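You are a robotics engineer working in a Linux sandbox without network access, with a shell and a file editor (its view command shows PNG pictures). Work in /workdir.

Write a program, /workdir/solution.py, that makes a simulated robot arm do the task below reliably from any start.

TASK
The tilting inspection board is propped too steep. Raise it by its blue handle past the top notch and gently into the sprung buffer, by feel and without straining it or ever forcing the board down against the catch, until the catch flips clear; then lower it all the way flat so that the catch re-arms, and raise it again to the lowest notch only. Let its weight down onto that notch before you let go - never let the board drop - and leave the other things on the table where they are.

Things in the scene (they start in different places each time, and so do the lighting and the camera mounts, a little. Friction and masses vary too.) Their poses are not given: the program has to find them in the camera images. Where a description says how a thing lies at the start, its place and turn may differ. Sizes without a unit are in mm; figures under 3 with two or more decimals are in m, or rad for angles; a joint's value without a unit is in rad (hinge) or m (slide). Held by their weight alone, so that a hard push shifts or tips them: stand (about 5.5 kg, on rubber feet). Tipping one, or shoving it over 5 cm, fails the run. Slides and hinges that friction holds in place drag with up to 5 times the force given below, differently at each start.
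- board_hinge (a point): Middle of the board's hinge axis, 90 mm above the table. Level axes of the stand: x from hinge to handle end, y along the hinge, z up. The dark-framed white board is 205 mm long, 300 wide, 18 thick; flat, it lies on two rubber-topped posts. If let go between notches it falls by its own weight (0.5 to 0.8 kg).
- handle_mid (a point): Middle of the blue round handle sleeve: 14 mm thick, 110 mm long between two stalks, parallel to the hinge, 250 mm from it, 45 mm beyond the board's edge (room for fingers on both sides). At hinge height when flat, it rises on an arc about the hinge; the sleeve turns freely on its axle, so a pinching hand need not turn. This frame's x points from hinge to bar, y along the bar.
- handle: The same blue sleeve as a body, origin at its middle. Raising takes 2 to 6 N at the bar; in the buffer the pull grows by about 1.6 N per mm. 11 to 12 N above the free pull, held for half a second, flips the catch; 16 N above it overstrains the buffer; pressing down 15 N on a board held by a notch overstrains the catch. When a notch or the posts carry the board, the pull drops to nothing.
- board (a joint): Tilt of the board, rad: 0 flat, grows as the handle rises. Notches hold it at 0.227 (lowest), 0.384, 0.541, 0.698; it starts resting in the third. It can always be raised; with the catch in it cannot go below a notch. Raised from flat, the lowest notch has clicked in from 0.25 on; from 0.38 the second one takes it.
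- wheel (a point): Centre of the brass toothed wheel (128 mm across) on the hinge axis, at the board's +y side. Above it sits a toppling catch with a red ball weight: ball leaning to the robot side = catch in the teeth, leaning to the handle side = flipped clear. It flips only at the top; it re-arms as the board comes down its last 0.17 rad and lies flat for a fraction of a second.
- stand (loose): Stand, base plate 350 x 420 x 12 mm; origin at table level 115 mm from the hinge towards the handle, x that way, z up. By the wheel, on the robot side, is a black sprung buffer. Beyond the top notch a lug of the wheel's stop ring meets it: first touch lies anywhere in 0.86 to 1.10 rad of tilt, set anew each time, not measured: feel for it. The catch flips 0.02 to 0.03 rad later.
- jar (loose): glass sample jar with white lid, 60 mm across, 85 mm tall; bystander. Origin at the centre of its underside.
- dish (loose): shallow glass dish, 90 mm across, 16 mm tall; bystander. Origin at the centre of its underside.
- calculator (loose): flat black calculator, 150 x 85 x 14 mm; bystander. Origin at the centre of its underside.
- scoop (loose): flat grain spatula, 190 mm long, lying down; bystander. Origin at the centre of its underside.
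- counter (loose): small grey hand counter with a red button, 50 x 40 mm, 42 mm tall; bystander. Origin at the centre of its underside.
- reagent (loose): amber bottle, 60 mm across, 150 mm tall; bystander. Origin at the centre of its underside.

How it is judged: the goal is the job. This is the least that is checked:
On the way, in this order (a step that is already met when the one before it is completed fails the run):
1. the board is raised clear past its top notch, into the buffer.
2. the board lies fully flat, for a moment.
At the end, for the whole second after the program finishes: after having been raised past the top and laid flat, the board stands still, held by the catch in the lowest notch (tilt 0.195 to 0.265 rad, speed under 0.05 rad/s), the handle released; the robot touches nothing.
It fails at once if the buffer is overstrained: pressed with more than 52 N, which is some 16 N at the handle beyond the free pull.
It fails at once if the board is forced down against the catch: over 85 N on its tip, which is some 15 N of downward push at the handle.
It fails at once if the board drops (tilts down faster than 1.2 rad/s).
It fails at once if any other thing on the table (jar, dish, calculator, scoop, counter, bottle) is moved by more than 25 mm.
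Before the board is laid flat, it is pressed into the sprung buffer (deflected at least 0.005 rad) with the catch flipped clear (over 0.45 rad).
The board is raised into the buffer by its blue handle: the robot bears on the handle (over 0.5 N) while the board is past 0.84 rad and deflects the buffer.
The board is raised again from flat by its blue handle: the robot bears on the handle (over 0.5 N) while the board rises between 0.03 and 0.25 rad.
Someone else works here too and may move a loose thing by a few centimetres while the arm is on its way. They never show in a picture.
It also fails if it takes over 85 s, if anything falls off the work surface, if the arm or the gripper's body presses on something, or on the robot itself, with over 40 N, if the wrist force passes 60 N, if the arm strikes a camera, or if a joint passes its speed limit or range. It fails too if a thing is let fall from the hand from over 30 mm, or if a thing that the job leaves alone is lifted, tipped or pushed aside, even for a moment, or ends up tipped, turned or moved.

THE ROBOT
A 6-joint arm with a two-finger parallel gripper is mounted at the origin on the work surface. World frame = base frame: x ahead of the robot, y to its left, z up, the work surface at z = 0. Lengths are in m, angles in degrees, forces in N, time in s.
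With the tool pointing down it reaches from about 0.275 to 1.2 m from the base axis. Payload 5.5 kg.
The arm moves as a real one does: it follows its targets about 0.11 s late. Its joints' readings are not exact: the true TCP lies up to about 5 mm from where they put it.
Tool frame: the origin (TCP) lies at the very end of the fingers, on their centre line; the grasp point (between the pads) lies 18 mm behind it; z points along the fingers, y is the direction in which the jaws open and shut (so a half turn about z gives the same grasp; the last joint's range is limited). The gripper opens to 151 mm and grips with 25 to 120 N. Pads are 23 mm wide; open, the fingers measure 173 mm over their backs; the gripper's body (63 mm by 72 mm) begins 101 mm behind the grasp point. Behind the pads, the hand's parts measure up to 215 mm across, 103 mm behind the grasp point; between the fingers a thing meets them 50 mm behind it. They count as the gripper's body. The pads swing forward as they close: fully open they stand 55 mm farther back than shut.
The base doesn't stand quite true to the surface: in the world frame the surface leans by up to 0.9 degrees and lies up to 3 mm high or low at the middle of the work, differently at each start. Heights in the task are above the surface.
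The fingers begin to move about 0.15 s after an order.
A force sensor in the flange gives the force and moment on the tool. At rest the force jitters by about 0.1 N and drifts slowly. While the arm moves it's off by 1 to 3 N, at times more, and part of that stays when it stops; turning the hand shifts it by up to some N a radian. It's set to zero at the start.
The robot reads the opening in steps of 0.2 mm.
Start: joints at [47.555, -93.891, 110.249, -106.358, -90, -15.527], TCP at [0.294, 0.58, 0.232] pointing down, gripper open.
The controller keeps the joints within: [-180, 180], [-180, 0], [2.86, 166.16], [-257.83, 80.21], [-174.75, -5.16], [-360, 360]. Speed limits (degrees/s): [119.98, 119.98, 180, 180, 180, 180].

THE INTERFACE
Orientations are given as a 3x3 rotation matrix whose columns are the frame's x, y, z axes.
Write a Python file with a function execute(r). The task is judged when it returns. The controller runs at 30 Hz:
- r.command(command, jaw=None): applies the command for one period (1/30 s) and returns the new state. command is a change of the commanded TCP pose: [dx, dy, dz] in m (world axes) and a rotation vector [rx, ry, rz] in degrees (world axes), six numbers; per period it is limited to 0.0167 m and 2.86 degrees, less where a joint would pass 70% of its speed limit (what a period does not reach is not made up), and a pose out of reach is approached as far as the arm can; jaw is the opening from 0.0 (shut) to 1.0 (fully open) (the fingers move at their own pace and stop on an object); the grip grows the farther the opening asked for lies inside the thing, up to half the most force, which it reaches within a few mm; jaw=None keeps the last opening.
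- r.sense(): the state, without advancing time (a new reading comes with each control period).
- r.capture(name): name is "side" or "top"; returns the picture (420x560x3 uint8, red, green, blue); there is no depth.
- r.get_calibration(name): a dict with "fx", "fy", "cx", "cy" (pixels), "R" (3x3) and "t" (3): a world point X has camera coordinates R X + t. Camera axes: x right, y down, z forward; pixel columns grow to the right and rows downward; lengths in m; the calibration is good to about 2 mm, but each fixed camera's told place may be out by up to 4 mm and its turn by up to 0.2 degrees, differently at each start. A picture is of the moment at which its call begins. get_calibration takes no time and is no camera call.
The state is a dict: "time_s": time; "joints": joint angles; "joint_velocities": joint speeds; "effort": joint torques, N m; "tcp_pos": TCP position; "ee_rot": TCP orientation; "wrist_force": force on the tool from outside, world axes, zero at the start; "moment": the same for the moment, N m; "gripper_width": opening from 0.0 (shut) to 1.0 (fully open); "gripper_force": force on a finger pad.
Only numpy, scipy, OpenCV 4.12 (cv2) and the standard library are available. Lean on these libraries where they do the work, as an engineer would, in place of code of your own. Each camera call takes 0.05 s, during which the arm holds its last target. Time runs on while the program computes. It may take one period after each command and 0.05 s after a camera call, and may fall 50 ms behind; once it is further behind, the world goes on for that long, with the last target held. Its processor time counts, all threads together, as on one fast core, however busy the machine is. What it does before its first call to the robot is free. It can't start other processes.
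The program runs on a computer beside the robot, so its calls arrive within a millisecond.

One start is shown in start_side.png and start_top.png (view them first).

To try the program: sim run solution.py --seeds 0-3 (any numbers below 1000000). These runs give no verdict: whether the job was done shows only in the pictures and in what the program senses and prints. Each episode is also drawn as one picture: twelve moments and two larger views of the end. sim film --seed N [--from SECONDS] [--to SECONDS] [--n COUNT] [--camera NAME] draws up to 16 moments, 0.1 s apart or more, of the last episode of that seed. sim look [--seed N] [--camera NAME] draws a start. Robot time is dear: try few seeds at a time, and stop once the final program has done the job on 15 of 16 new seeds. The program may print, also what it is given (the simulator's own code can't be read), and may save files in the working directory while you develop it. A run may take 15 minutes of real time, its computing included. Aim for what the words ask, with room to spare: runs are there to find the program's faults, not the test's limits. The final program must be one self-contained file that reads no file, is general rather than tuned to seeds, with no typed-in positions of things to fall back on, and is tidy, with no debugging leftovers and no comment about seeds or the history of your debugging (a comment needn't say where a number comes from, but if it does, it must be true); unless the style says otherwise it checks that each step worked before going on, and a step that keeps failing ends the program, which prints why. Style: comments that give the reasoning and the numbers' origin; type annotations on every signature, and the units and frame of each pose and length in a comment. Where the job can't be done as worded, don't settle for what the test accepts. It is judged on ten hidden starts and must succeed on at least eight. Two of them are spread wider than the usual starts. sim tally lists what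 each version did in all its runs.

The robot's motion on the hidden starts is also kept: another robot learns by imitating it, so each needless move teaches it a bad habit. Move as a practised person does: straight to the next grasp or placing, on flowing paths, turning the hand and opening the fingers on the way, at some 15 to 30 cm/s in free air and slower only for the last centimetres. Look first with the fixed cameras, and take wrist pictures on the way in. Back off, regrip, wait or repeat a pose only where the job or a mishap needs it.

View /workdir/start_side.png

View /workdir/start_top.png

```bash
cd /workdir; ls -la; sim --help; sim run --help; sim look --help; sim film --help; python3 -c "import cv2,scipy,matplotlib;print(cv2.__version__,scipy.__version__)"; nproc
```

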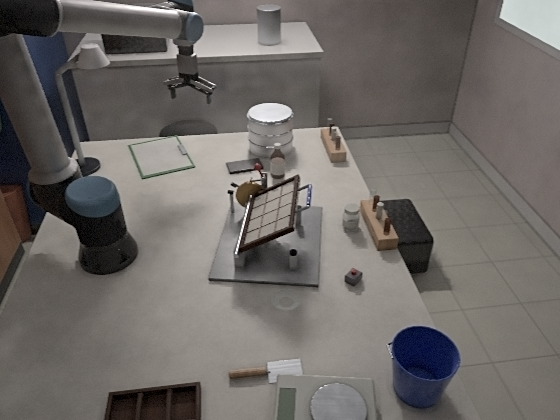

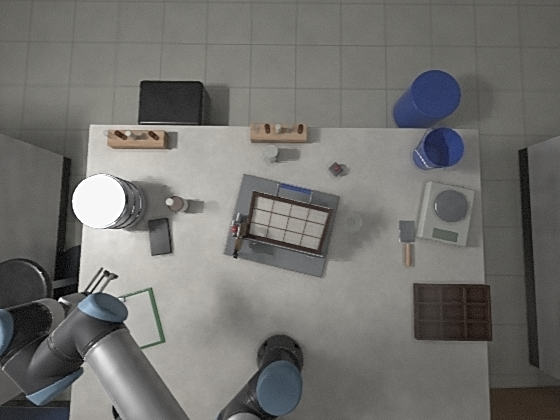

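```text
total 632
drwxr-xr-x  3 agent agent   4096 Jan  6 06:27 .
drwxr-xr-x 23 root  root    4096 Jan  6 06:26 ..
drwxr-xr-x  2 agent agent   4096 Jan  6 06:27 pics
-rw-r--r--  1 agent agent 306645 Jan  1  1970 start_side.png
-rw-r--r--  1 agent agent 323753 Jan  1  1970 start_top.png
usage: sim [-h] {run,look,film,tally} ...

positional arguments:
  {run,look,film,tally}

options:
  -h, --help            show this help message and exit
usage: sim run [-h] [--seeds SEEDS] [--film] program

positional arguments:
  program

options:
  -h, --help     show this help message and exit
  --seeds SEEDS
  --film
usage: sim look [-h] [--seed SEED] [--camera CAMERA]

options:
  -h, --help       show this help message and exit
  --seed SEED
  --camera CAMERA
usage: sim film [-h] [--seed SEED] [--from START] [--to STOP] [--n N]
                [--camera CAMERA]

options:
  -h, --help       show this help message and exit
  --seed SEED
  --from START
  --to STOP
  --n N
  --camera CAMERA
4
Traceback (most recent call last):
  File "<string>", line 1, in <module>
    import cv2,scipy,matplotlib;print(cv2.__version__,scipy.__version__)
    ^^^^^^^^^^^^^^^^^^^^^^^^^^^
ModuleNotFoundError: No module named 'matplotlib'
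```

```bash
cd /workdir; mkdir -p dev; python3 -c "
import cv2,numpy as np
a=cv2.imread('start_top.png')[160:290,210:360];b=cv2.imread('start_side.png')[160:290,195:345]
cv2.imwrite('dev/z.png',np.hstack([cv2.resize(x,None,fx=6,fy=6,interpolation=cv2.INTER_CUBIC) for x in (a,b)]))"
time sim look --seed 1; ls pics; sim tally
```

View /workdir/dev/z.png

```text
picture: /workdir/pics/look_1.png
look_1.png
no runs yet

real	0m1.939s
user	0m0.026s
sys	0m0.004s
```

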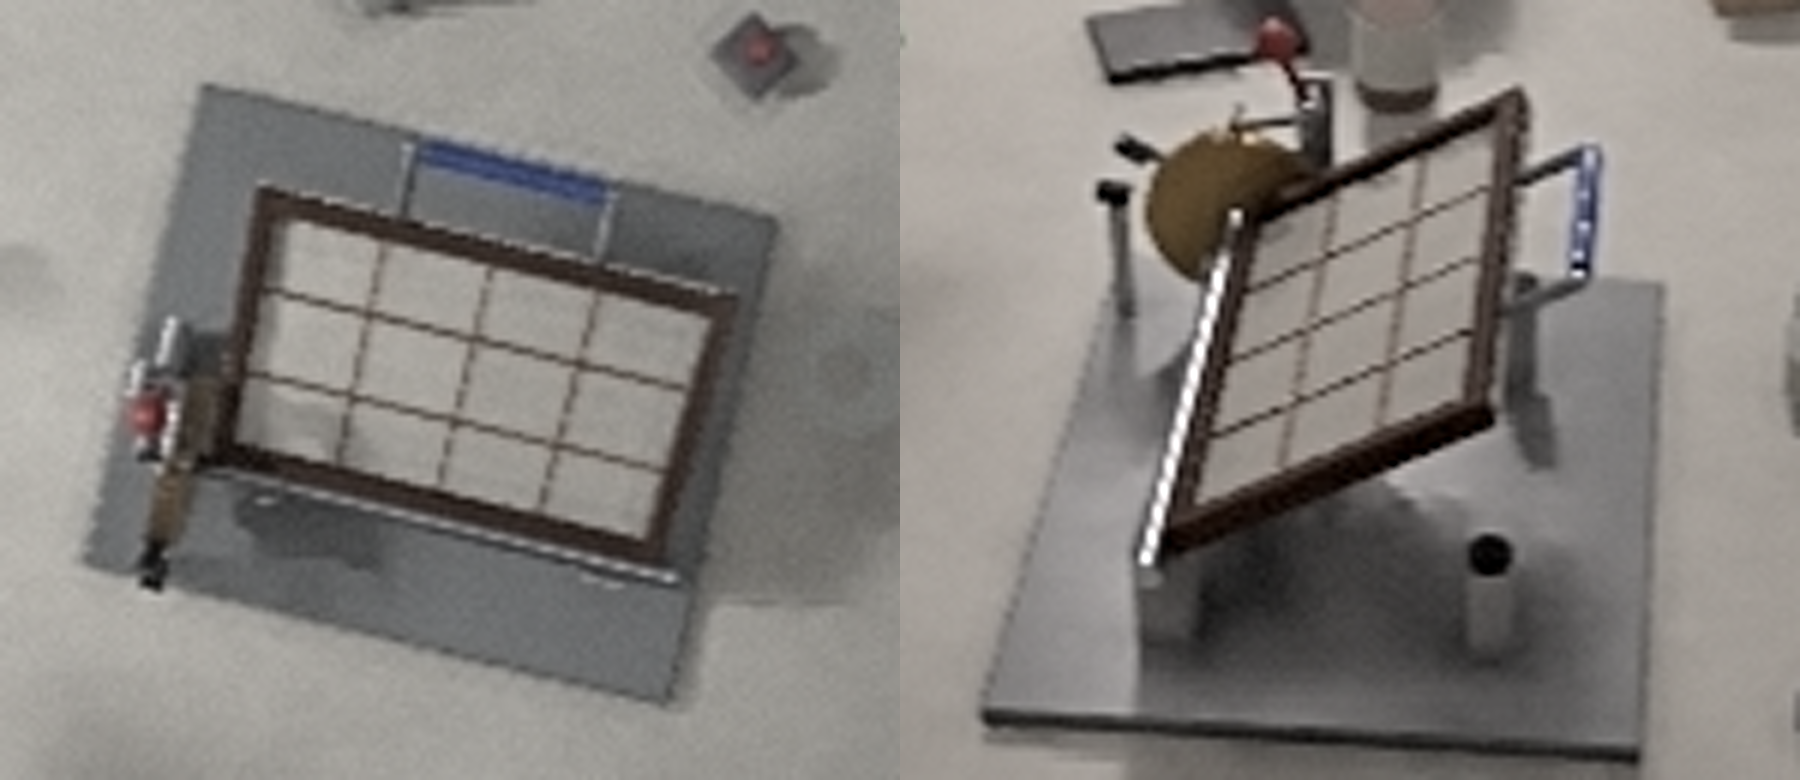

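```bash
cd /workdir; cat > dev/grab.py <<'E'
import numpy as np, pickle, os, time
def execute(r):
    d={n:(r.capture(n),r.get_calibration(n)) for n in ('top','side')}
    d['s']=r.sense()
    k=len([f for f in os.listdir('/workdir/dev') if f.startswith('cap_')])
    pickle.dump(d,open('/workdir/dev/cap_%d.pkl'%time.time_ns(),'wb'))
    print(d['top'][1],d['side'][1],d['s'])
E
time sim run dev/grab.py --seeds 0-1; ls dev pics
```

View /workdir/pics/look_1.png

```text
seed 0: ran (1.4 s)
  peaks (forces smoothed over 0.04 s; joint_speed as a share of its limit): {'wrist_N': 0.03, 'joint_speed': 0.0}
  printed:
    {'fx': 305.3792571331709, 'fy': 305.3792571331709, 'cx': 280.7799439574338, 'cy': 208.5100365356326, 'R': array([[-0.00592491, -0.99996377, -0.00611189],
           [-0.99534749,  0.00648513, -0.09613173],
           [ 0.09616788,  0.00551388, -0.99534986]]), 't': array([-0.01737604,  0.61871479,  1.23038557])} {'fx': 486.17853297123514, 'fy': 486.17853297123514, 'cx': 289.0124779088594, 'cy': 202.5579084294929, 'R': array([[ 0.99275418, -0.11994849,  0.00717681],
           [-0.06342215, -0.57377028, -0.81655698],
           [ 0.10206262,  0.81018518, -0.57722023]]), 't': array([-0.60869827,  0.14946912,  1.64726388])} {'time_s': 0.1, 'joints': array([  47.55562112,  -93.89048401,  110.24850885, -106.35809131,
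            -89.99991703,  -15.52709166]), 'joint_velocities': array([-0.16426252, -0.25350308,  0.11102   ,  0.09399413, -0.18185648,
           -0.00564988]), 'effort': array([-1.83086731e-02, -4.09006985e+01, -4.70864428e+01, -4.50820003e+00,
           -8.59891372e-03,  1.93042859e-02]), 'tcp_pos': array([0.29426951, 0.57959207, 0.23200989]), 'ee_rot': array([[ 4.52703761e-01,  8.91660981e-01, -2.85630518e-07],
           [ 8.91660981e-01, -4.52703761e-01,  1.83346299e-06],
           [ 1.50552139e-06, -1.08470118e-06, -1.00000000e+00]]), 'wrist_force': array([-0.00134799, -0.07757357,  0.06153049]), 'moment': array([ 0.01233606, -0.00297225,  0.00854435]), 'gripper_force': 0.0, 'gripper_width': 0.9994827586206897}
seed 1: ran (1.4 s)
  peaks (forces smoothed over 0.04 s; joint_speed as a share of its limit): {'wrist_N': 0.04, 'joint_speed': 0.0}
  printed:
    {'fx': 305.3792571331709, 'fy': 305.3792571331709, 'cx': 280.7799439574338, 'cy': 208.5100365356326, 'R': array([[-2.01731122e-02, -9.99796406e-01, -4.37809274e-04],
           [-9.95425181e-01,  2.01258130e-02, -9.34005397e-02],
           [ 9.33903352e-02, -1.44837319e-03, -9.95628519e-01]]), 't': array([0.00406353, 0.61802819, 1.25308458])} {'fx': 486.17853297123514, 'fy': 486.17853297123514, 'cx': 289.0124779088594, 'cy': 202.5579084294929, 'R': array([[ 0.98943046, -0.14084748, -0.03448696],
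           [-0.11114104, -0.58382834, -0.80423388],
           [ 0.09313985,  0.79956642, -0.59331148]]), 't': array([-0.59841893,  0.18012307,  1.64868614])} {'time_s': 0.1, 'joints': array([  47.55575405,  -93.89036912,  110.24849705, -106.35835709,
            -89.99989322,  -15.52695576]), 'joint_velocities': array([ 0.05887482, -0.00115552,  0.09001876, -0.09023857,  0.07855644,
           -0.03126672]), 'effort': array([-6.76558841e-01, -3.96409455e+01, -4.73261511e+01, -4.54814398e+00,
           -5.18247759e-03,  2.14858973e-03]), 'tcp_pos': array([0.29426944, 0.57959439, 0.23200933]), 'ee_rot': array([[ 4.52703807e-01,  8.91660958e-01,  1.32393121e-06],
           [ 8.91660957e-01, -4.52703807e-01,  4.20919767e-06],
           [ 4.35252593e-06, -7.25022036e-07, -1.00000000e+00]]), 'wrist_force': array([ 0.16796246, -0.0513625 ,  0.01596862]), 'moment': array([-0.00181163,  0.00659038,  0.00747066]), 'gripper_force': 0.0, 'gripper_width': 0.9994827586206897}
2 run
dev:
cap_1799216853128513088.pkl
cap_1799216853749266112.pkl
grab.py
z.png

pics:
look_1.png

real	0m3.511s
user	0m0.029s
sys	0m0.004s
```

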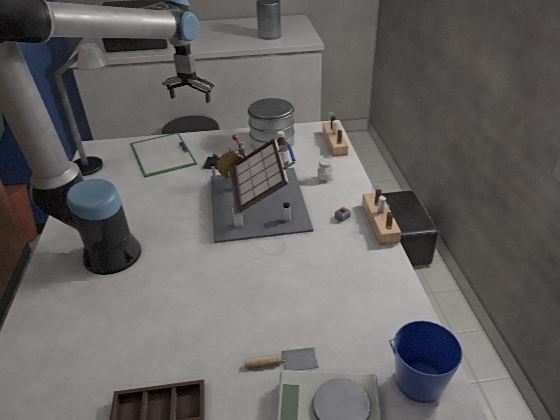

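```bash
cd /workdir; sed -i '/print/d' dev/grab.py; sim run dev/grab.py --seeds 2-19 | grep -c ran; cat > dev/mont.py <<'E'
import pickle,glob,cv2,numpy as np
fs=sorted(glob.glob('/workdir/dev/cap_*.pkl'))
for n,sl in (('top',np.s_[100:320,150:410]),('side',np.s_[110:330,150:410])):
    ims=[cv2.resize(pickle.load(open(f,'rb'))[n][0][sl][:,:,::-1],None,fx=1.5,fy=1.5,interpolation=cv2.INTER_CUBIC) for f in fs]
    cv2.imwrite(f'/workdir/dev/m_{n}.png',np.vstack([np.hstack(ims[i:i+5]) for i in range(0,20,5)]))
E
python3 dev/mont.py
```

View /workdir/dev/m_top.png

View /workdir/dev/m_side.png

```text
18
```

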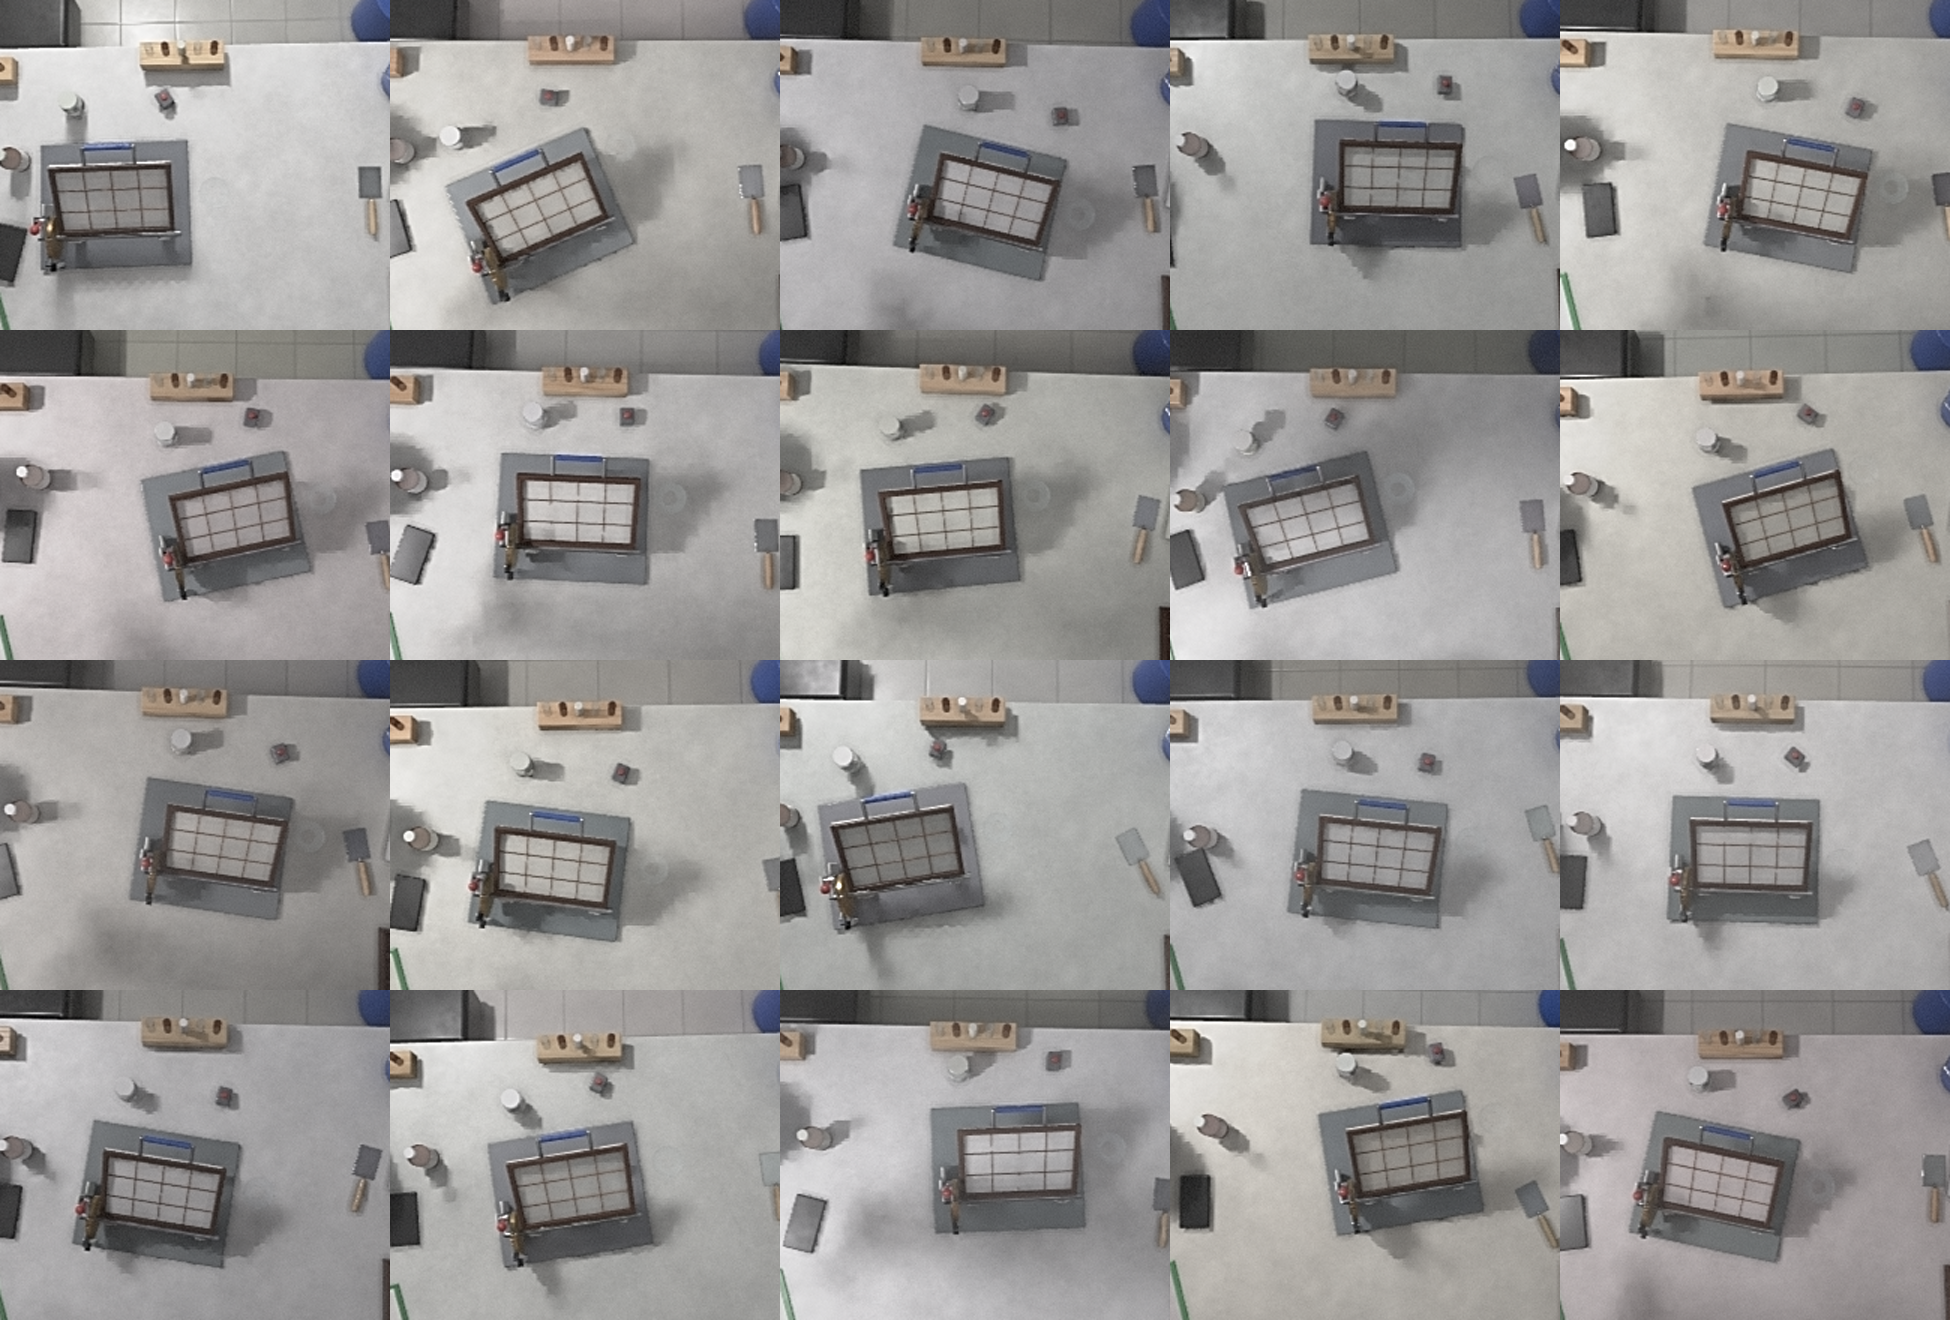

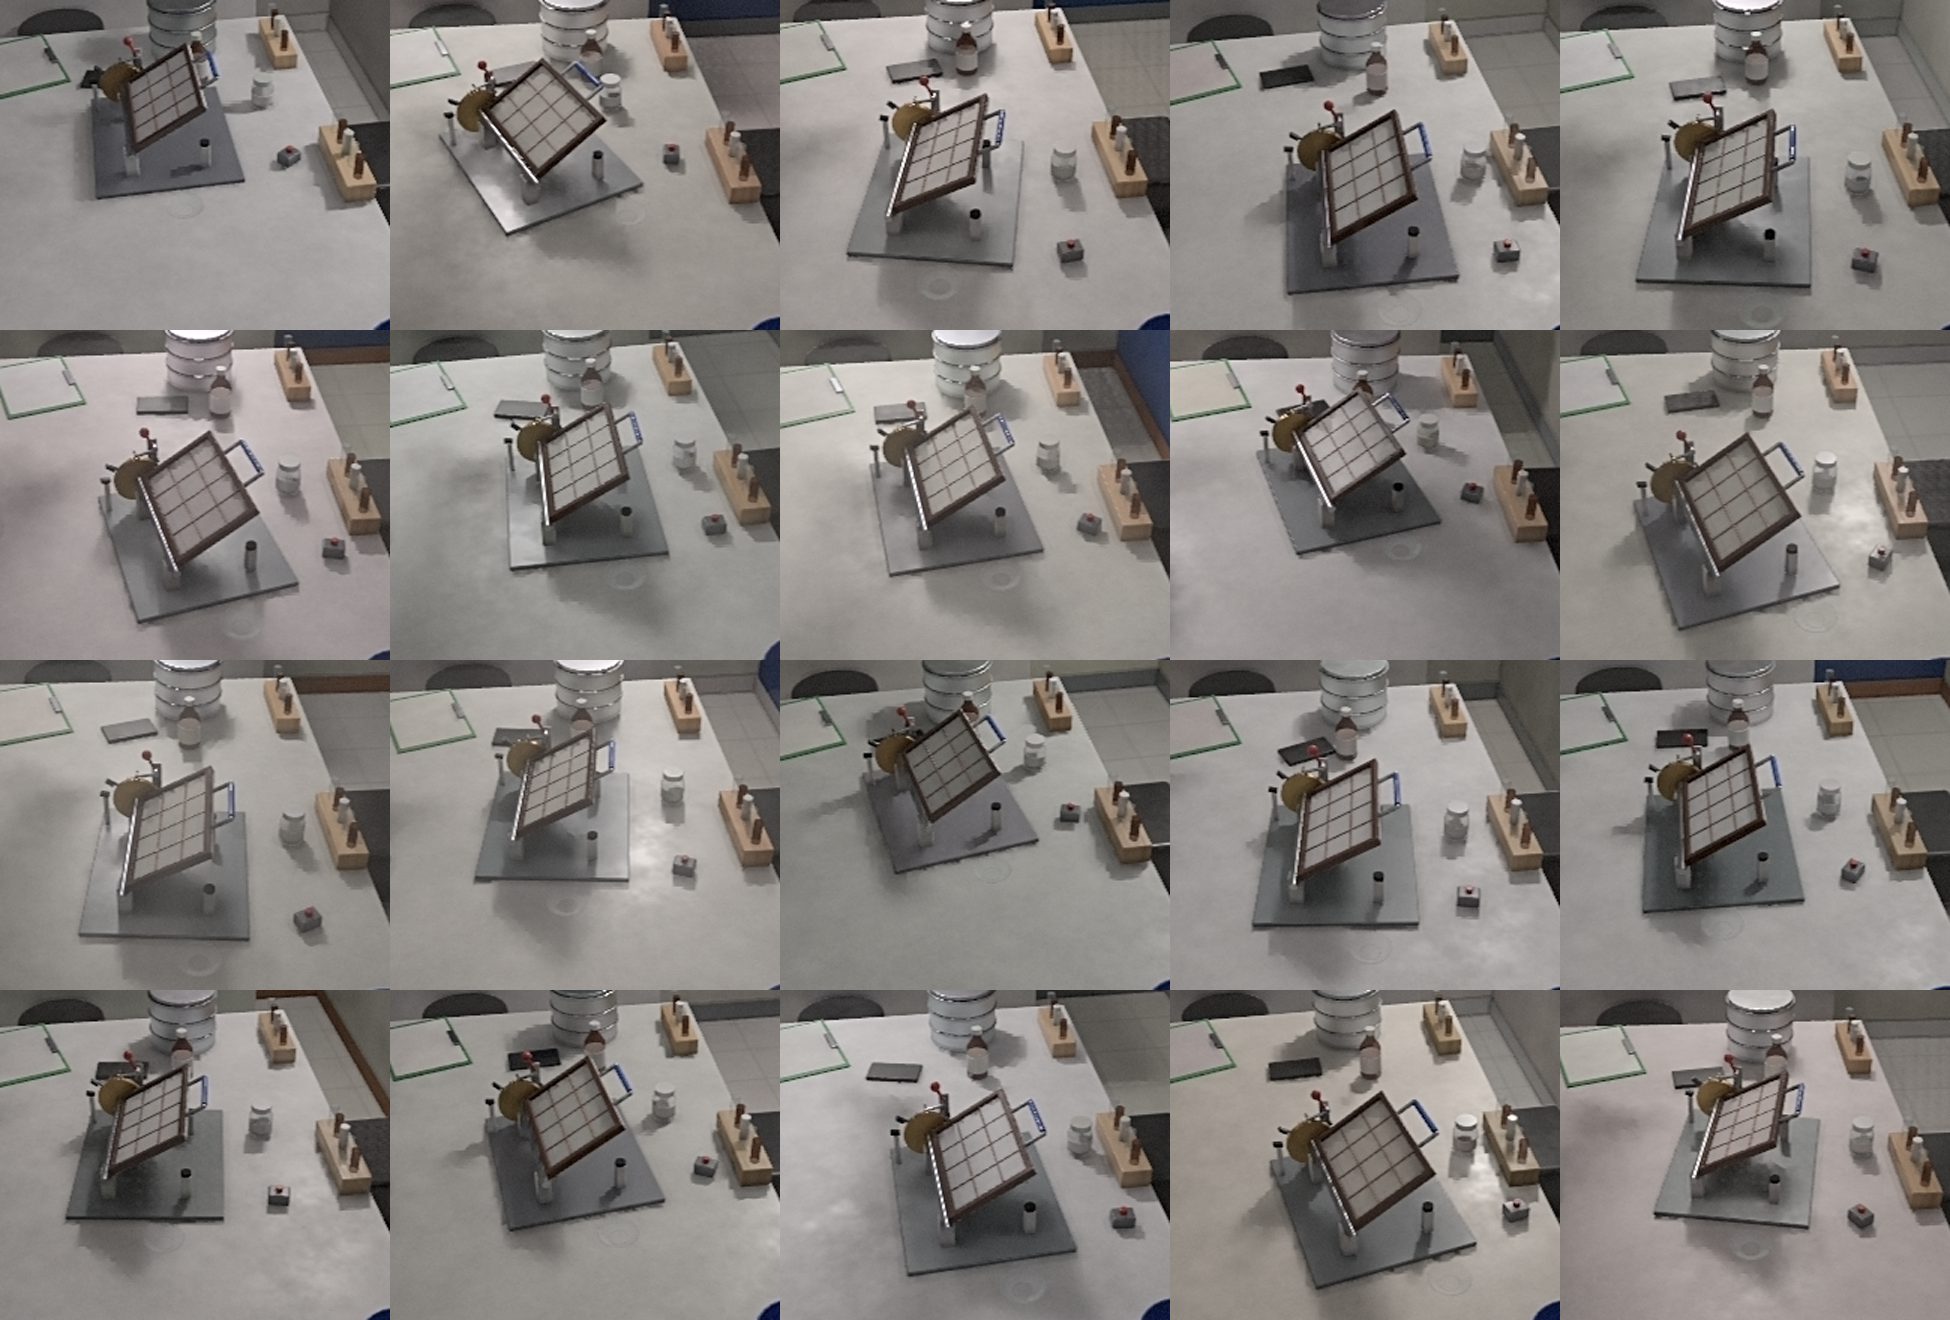

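```bash
cd /workdir; cat > dev/rect.py <<'E'
import pickle,glob,cv2,numpy as np
fs=sorted(glob.glob('/workdir/dev/cap_*.pkl'))
T=0.541
def proj(c,X):
    p=X@c['R'].T+c['t']; return np.stack([c['fx']*p[...,0]/p[...,2]+c['cx'],c['fy']*p[...,1]/p[...,2]+c['cy']],-1)
def back(c,uv,z):
    d=np.c_[(uv[:,0]-c['cx'])/c['fx'],(uv[:,1]-c['cy'])/c['fy'],np.ones(len(uv))]@c['R'];o=-c['R'].T@c['t']
    return o+d*((z-o[2])/d[:,2])[:,None]
def rough(im,c,v=False):
    f=im.astype(float);b=f[...,2]-np.maximum(f[...,0],f[...,1]); m=(b>0.18*f[...,2]+4).astype(np.uint8)
    n,l,st,_=cv2.connectedComponentsWithStats(m)
    for i in range(1,n):
        if not 25<st[i,4]<400: continue
        y,x=np.nonzero(l==i);P=back(c,np.c_[x,y].astype(float),.09+.25*np.sin(T))
        w,V=np.linalg.eigh(np.cov(P[:,:2].T));L=np.sqrt(12*w)
        if .08<L[1]<.14 and L[0]<.025:
            e=V[:,0]*np.sign(V[0,0]);h=P.mean(0)[:2]-e*.25*np.cos(T)
            if v:print(L.round(4),h.round(3),np.degrees(np.arctan2(e[1],e[0])).round(1))
            res= h,np.arctan2(e[1],e[0])
    return res
if __name__=='__main__':
  out={'top':[],'side':[]}
  for f in fs:
    d=pickle.load(open(f,'rb'));h,a=rough(*d['top'],True)
    ex=np.array([np.cos(a),np.sin(a),0]);ey=np.array([-np.sin(a),np.cos(a),0]);ez=np.array([0,0,1.])
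    u=np.cos(T)*ex+np.sin(T)*ez;n=np.cross(u,ey)
    U,V=np.meshgrid(np.arange(-30,280,.5)/1e3,np.arange(-200,200,.5)/1e3)
    X=np.r_[h,.09]+U[...,None]*u+V[...,None]*ey+.009*n
    for k in out:
        p=proj(d[k][1],X).astype(np.float32);out[k].append(cv2.remap(d[k][0],p[...,0],p[...,1],cv2.INTER_CUBIC)[...,::-1])
  print([-d[k][1]['R'].T@d[k][1]['t'] for k in out])
  cv2.imwrite('/workdir/dev/z.png',np.hstack([np.mean(out['top'],0),out['side'][1],out['side'][2]]))
  m=np.mean(out['top'],0).mean(2)
  print(list(zip(np.arange(-30,280,2),m[430:520,::4].mean(0).round().astype(int).tolist())).__repr__().replace('np.int64',''))
  print(list(zip(np.arange(-200,200,2),m[::4,230:290].mean(1).round().astype(int).tolist())).__repr__().replace('np.int64',''))
E
python3 dev/rect.py
```

View /workdir/dev/z.png

```text
[0.0086 0.1092] [0.427 0.2  ] 0.4
[0.0128 0.1066] [0.41  0.059] 23.2
[0.0131 0.1044] [ 0.427 -0.036] -13.5
[0.0126 0.1015] [ 0.467 -0.093] -2.8
[0.0126 0.1037] [ 0.414 -0.088] -9.6
[0.0126 0.1055] [ 0.461 -0.118] 12.5
[0.013  0.1066] [0.462 0.024] -1.3
[0.0125 0.1044] [0.443 0.045] 6.3
Traceback (most recent call last):
  File "/workdir/dev/rect.py", line 24, in <module>
    d=pickle.load(open(f,'rb'));h,a=rough(*d['top'],True)
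                                    ~~~~~^^^^^^^^^^^^^^^^
  File "/workdir/dev/rect.py", line 20, in rough
    return res
           ^^^
UnboundLocalError: cannot access local variable 'res' where it is not associated with a value
```

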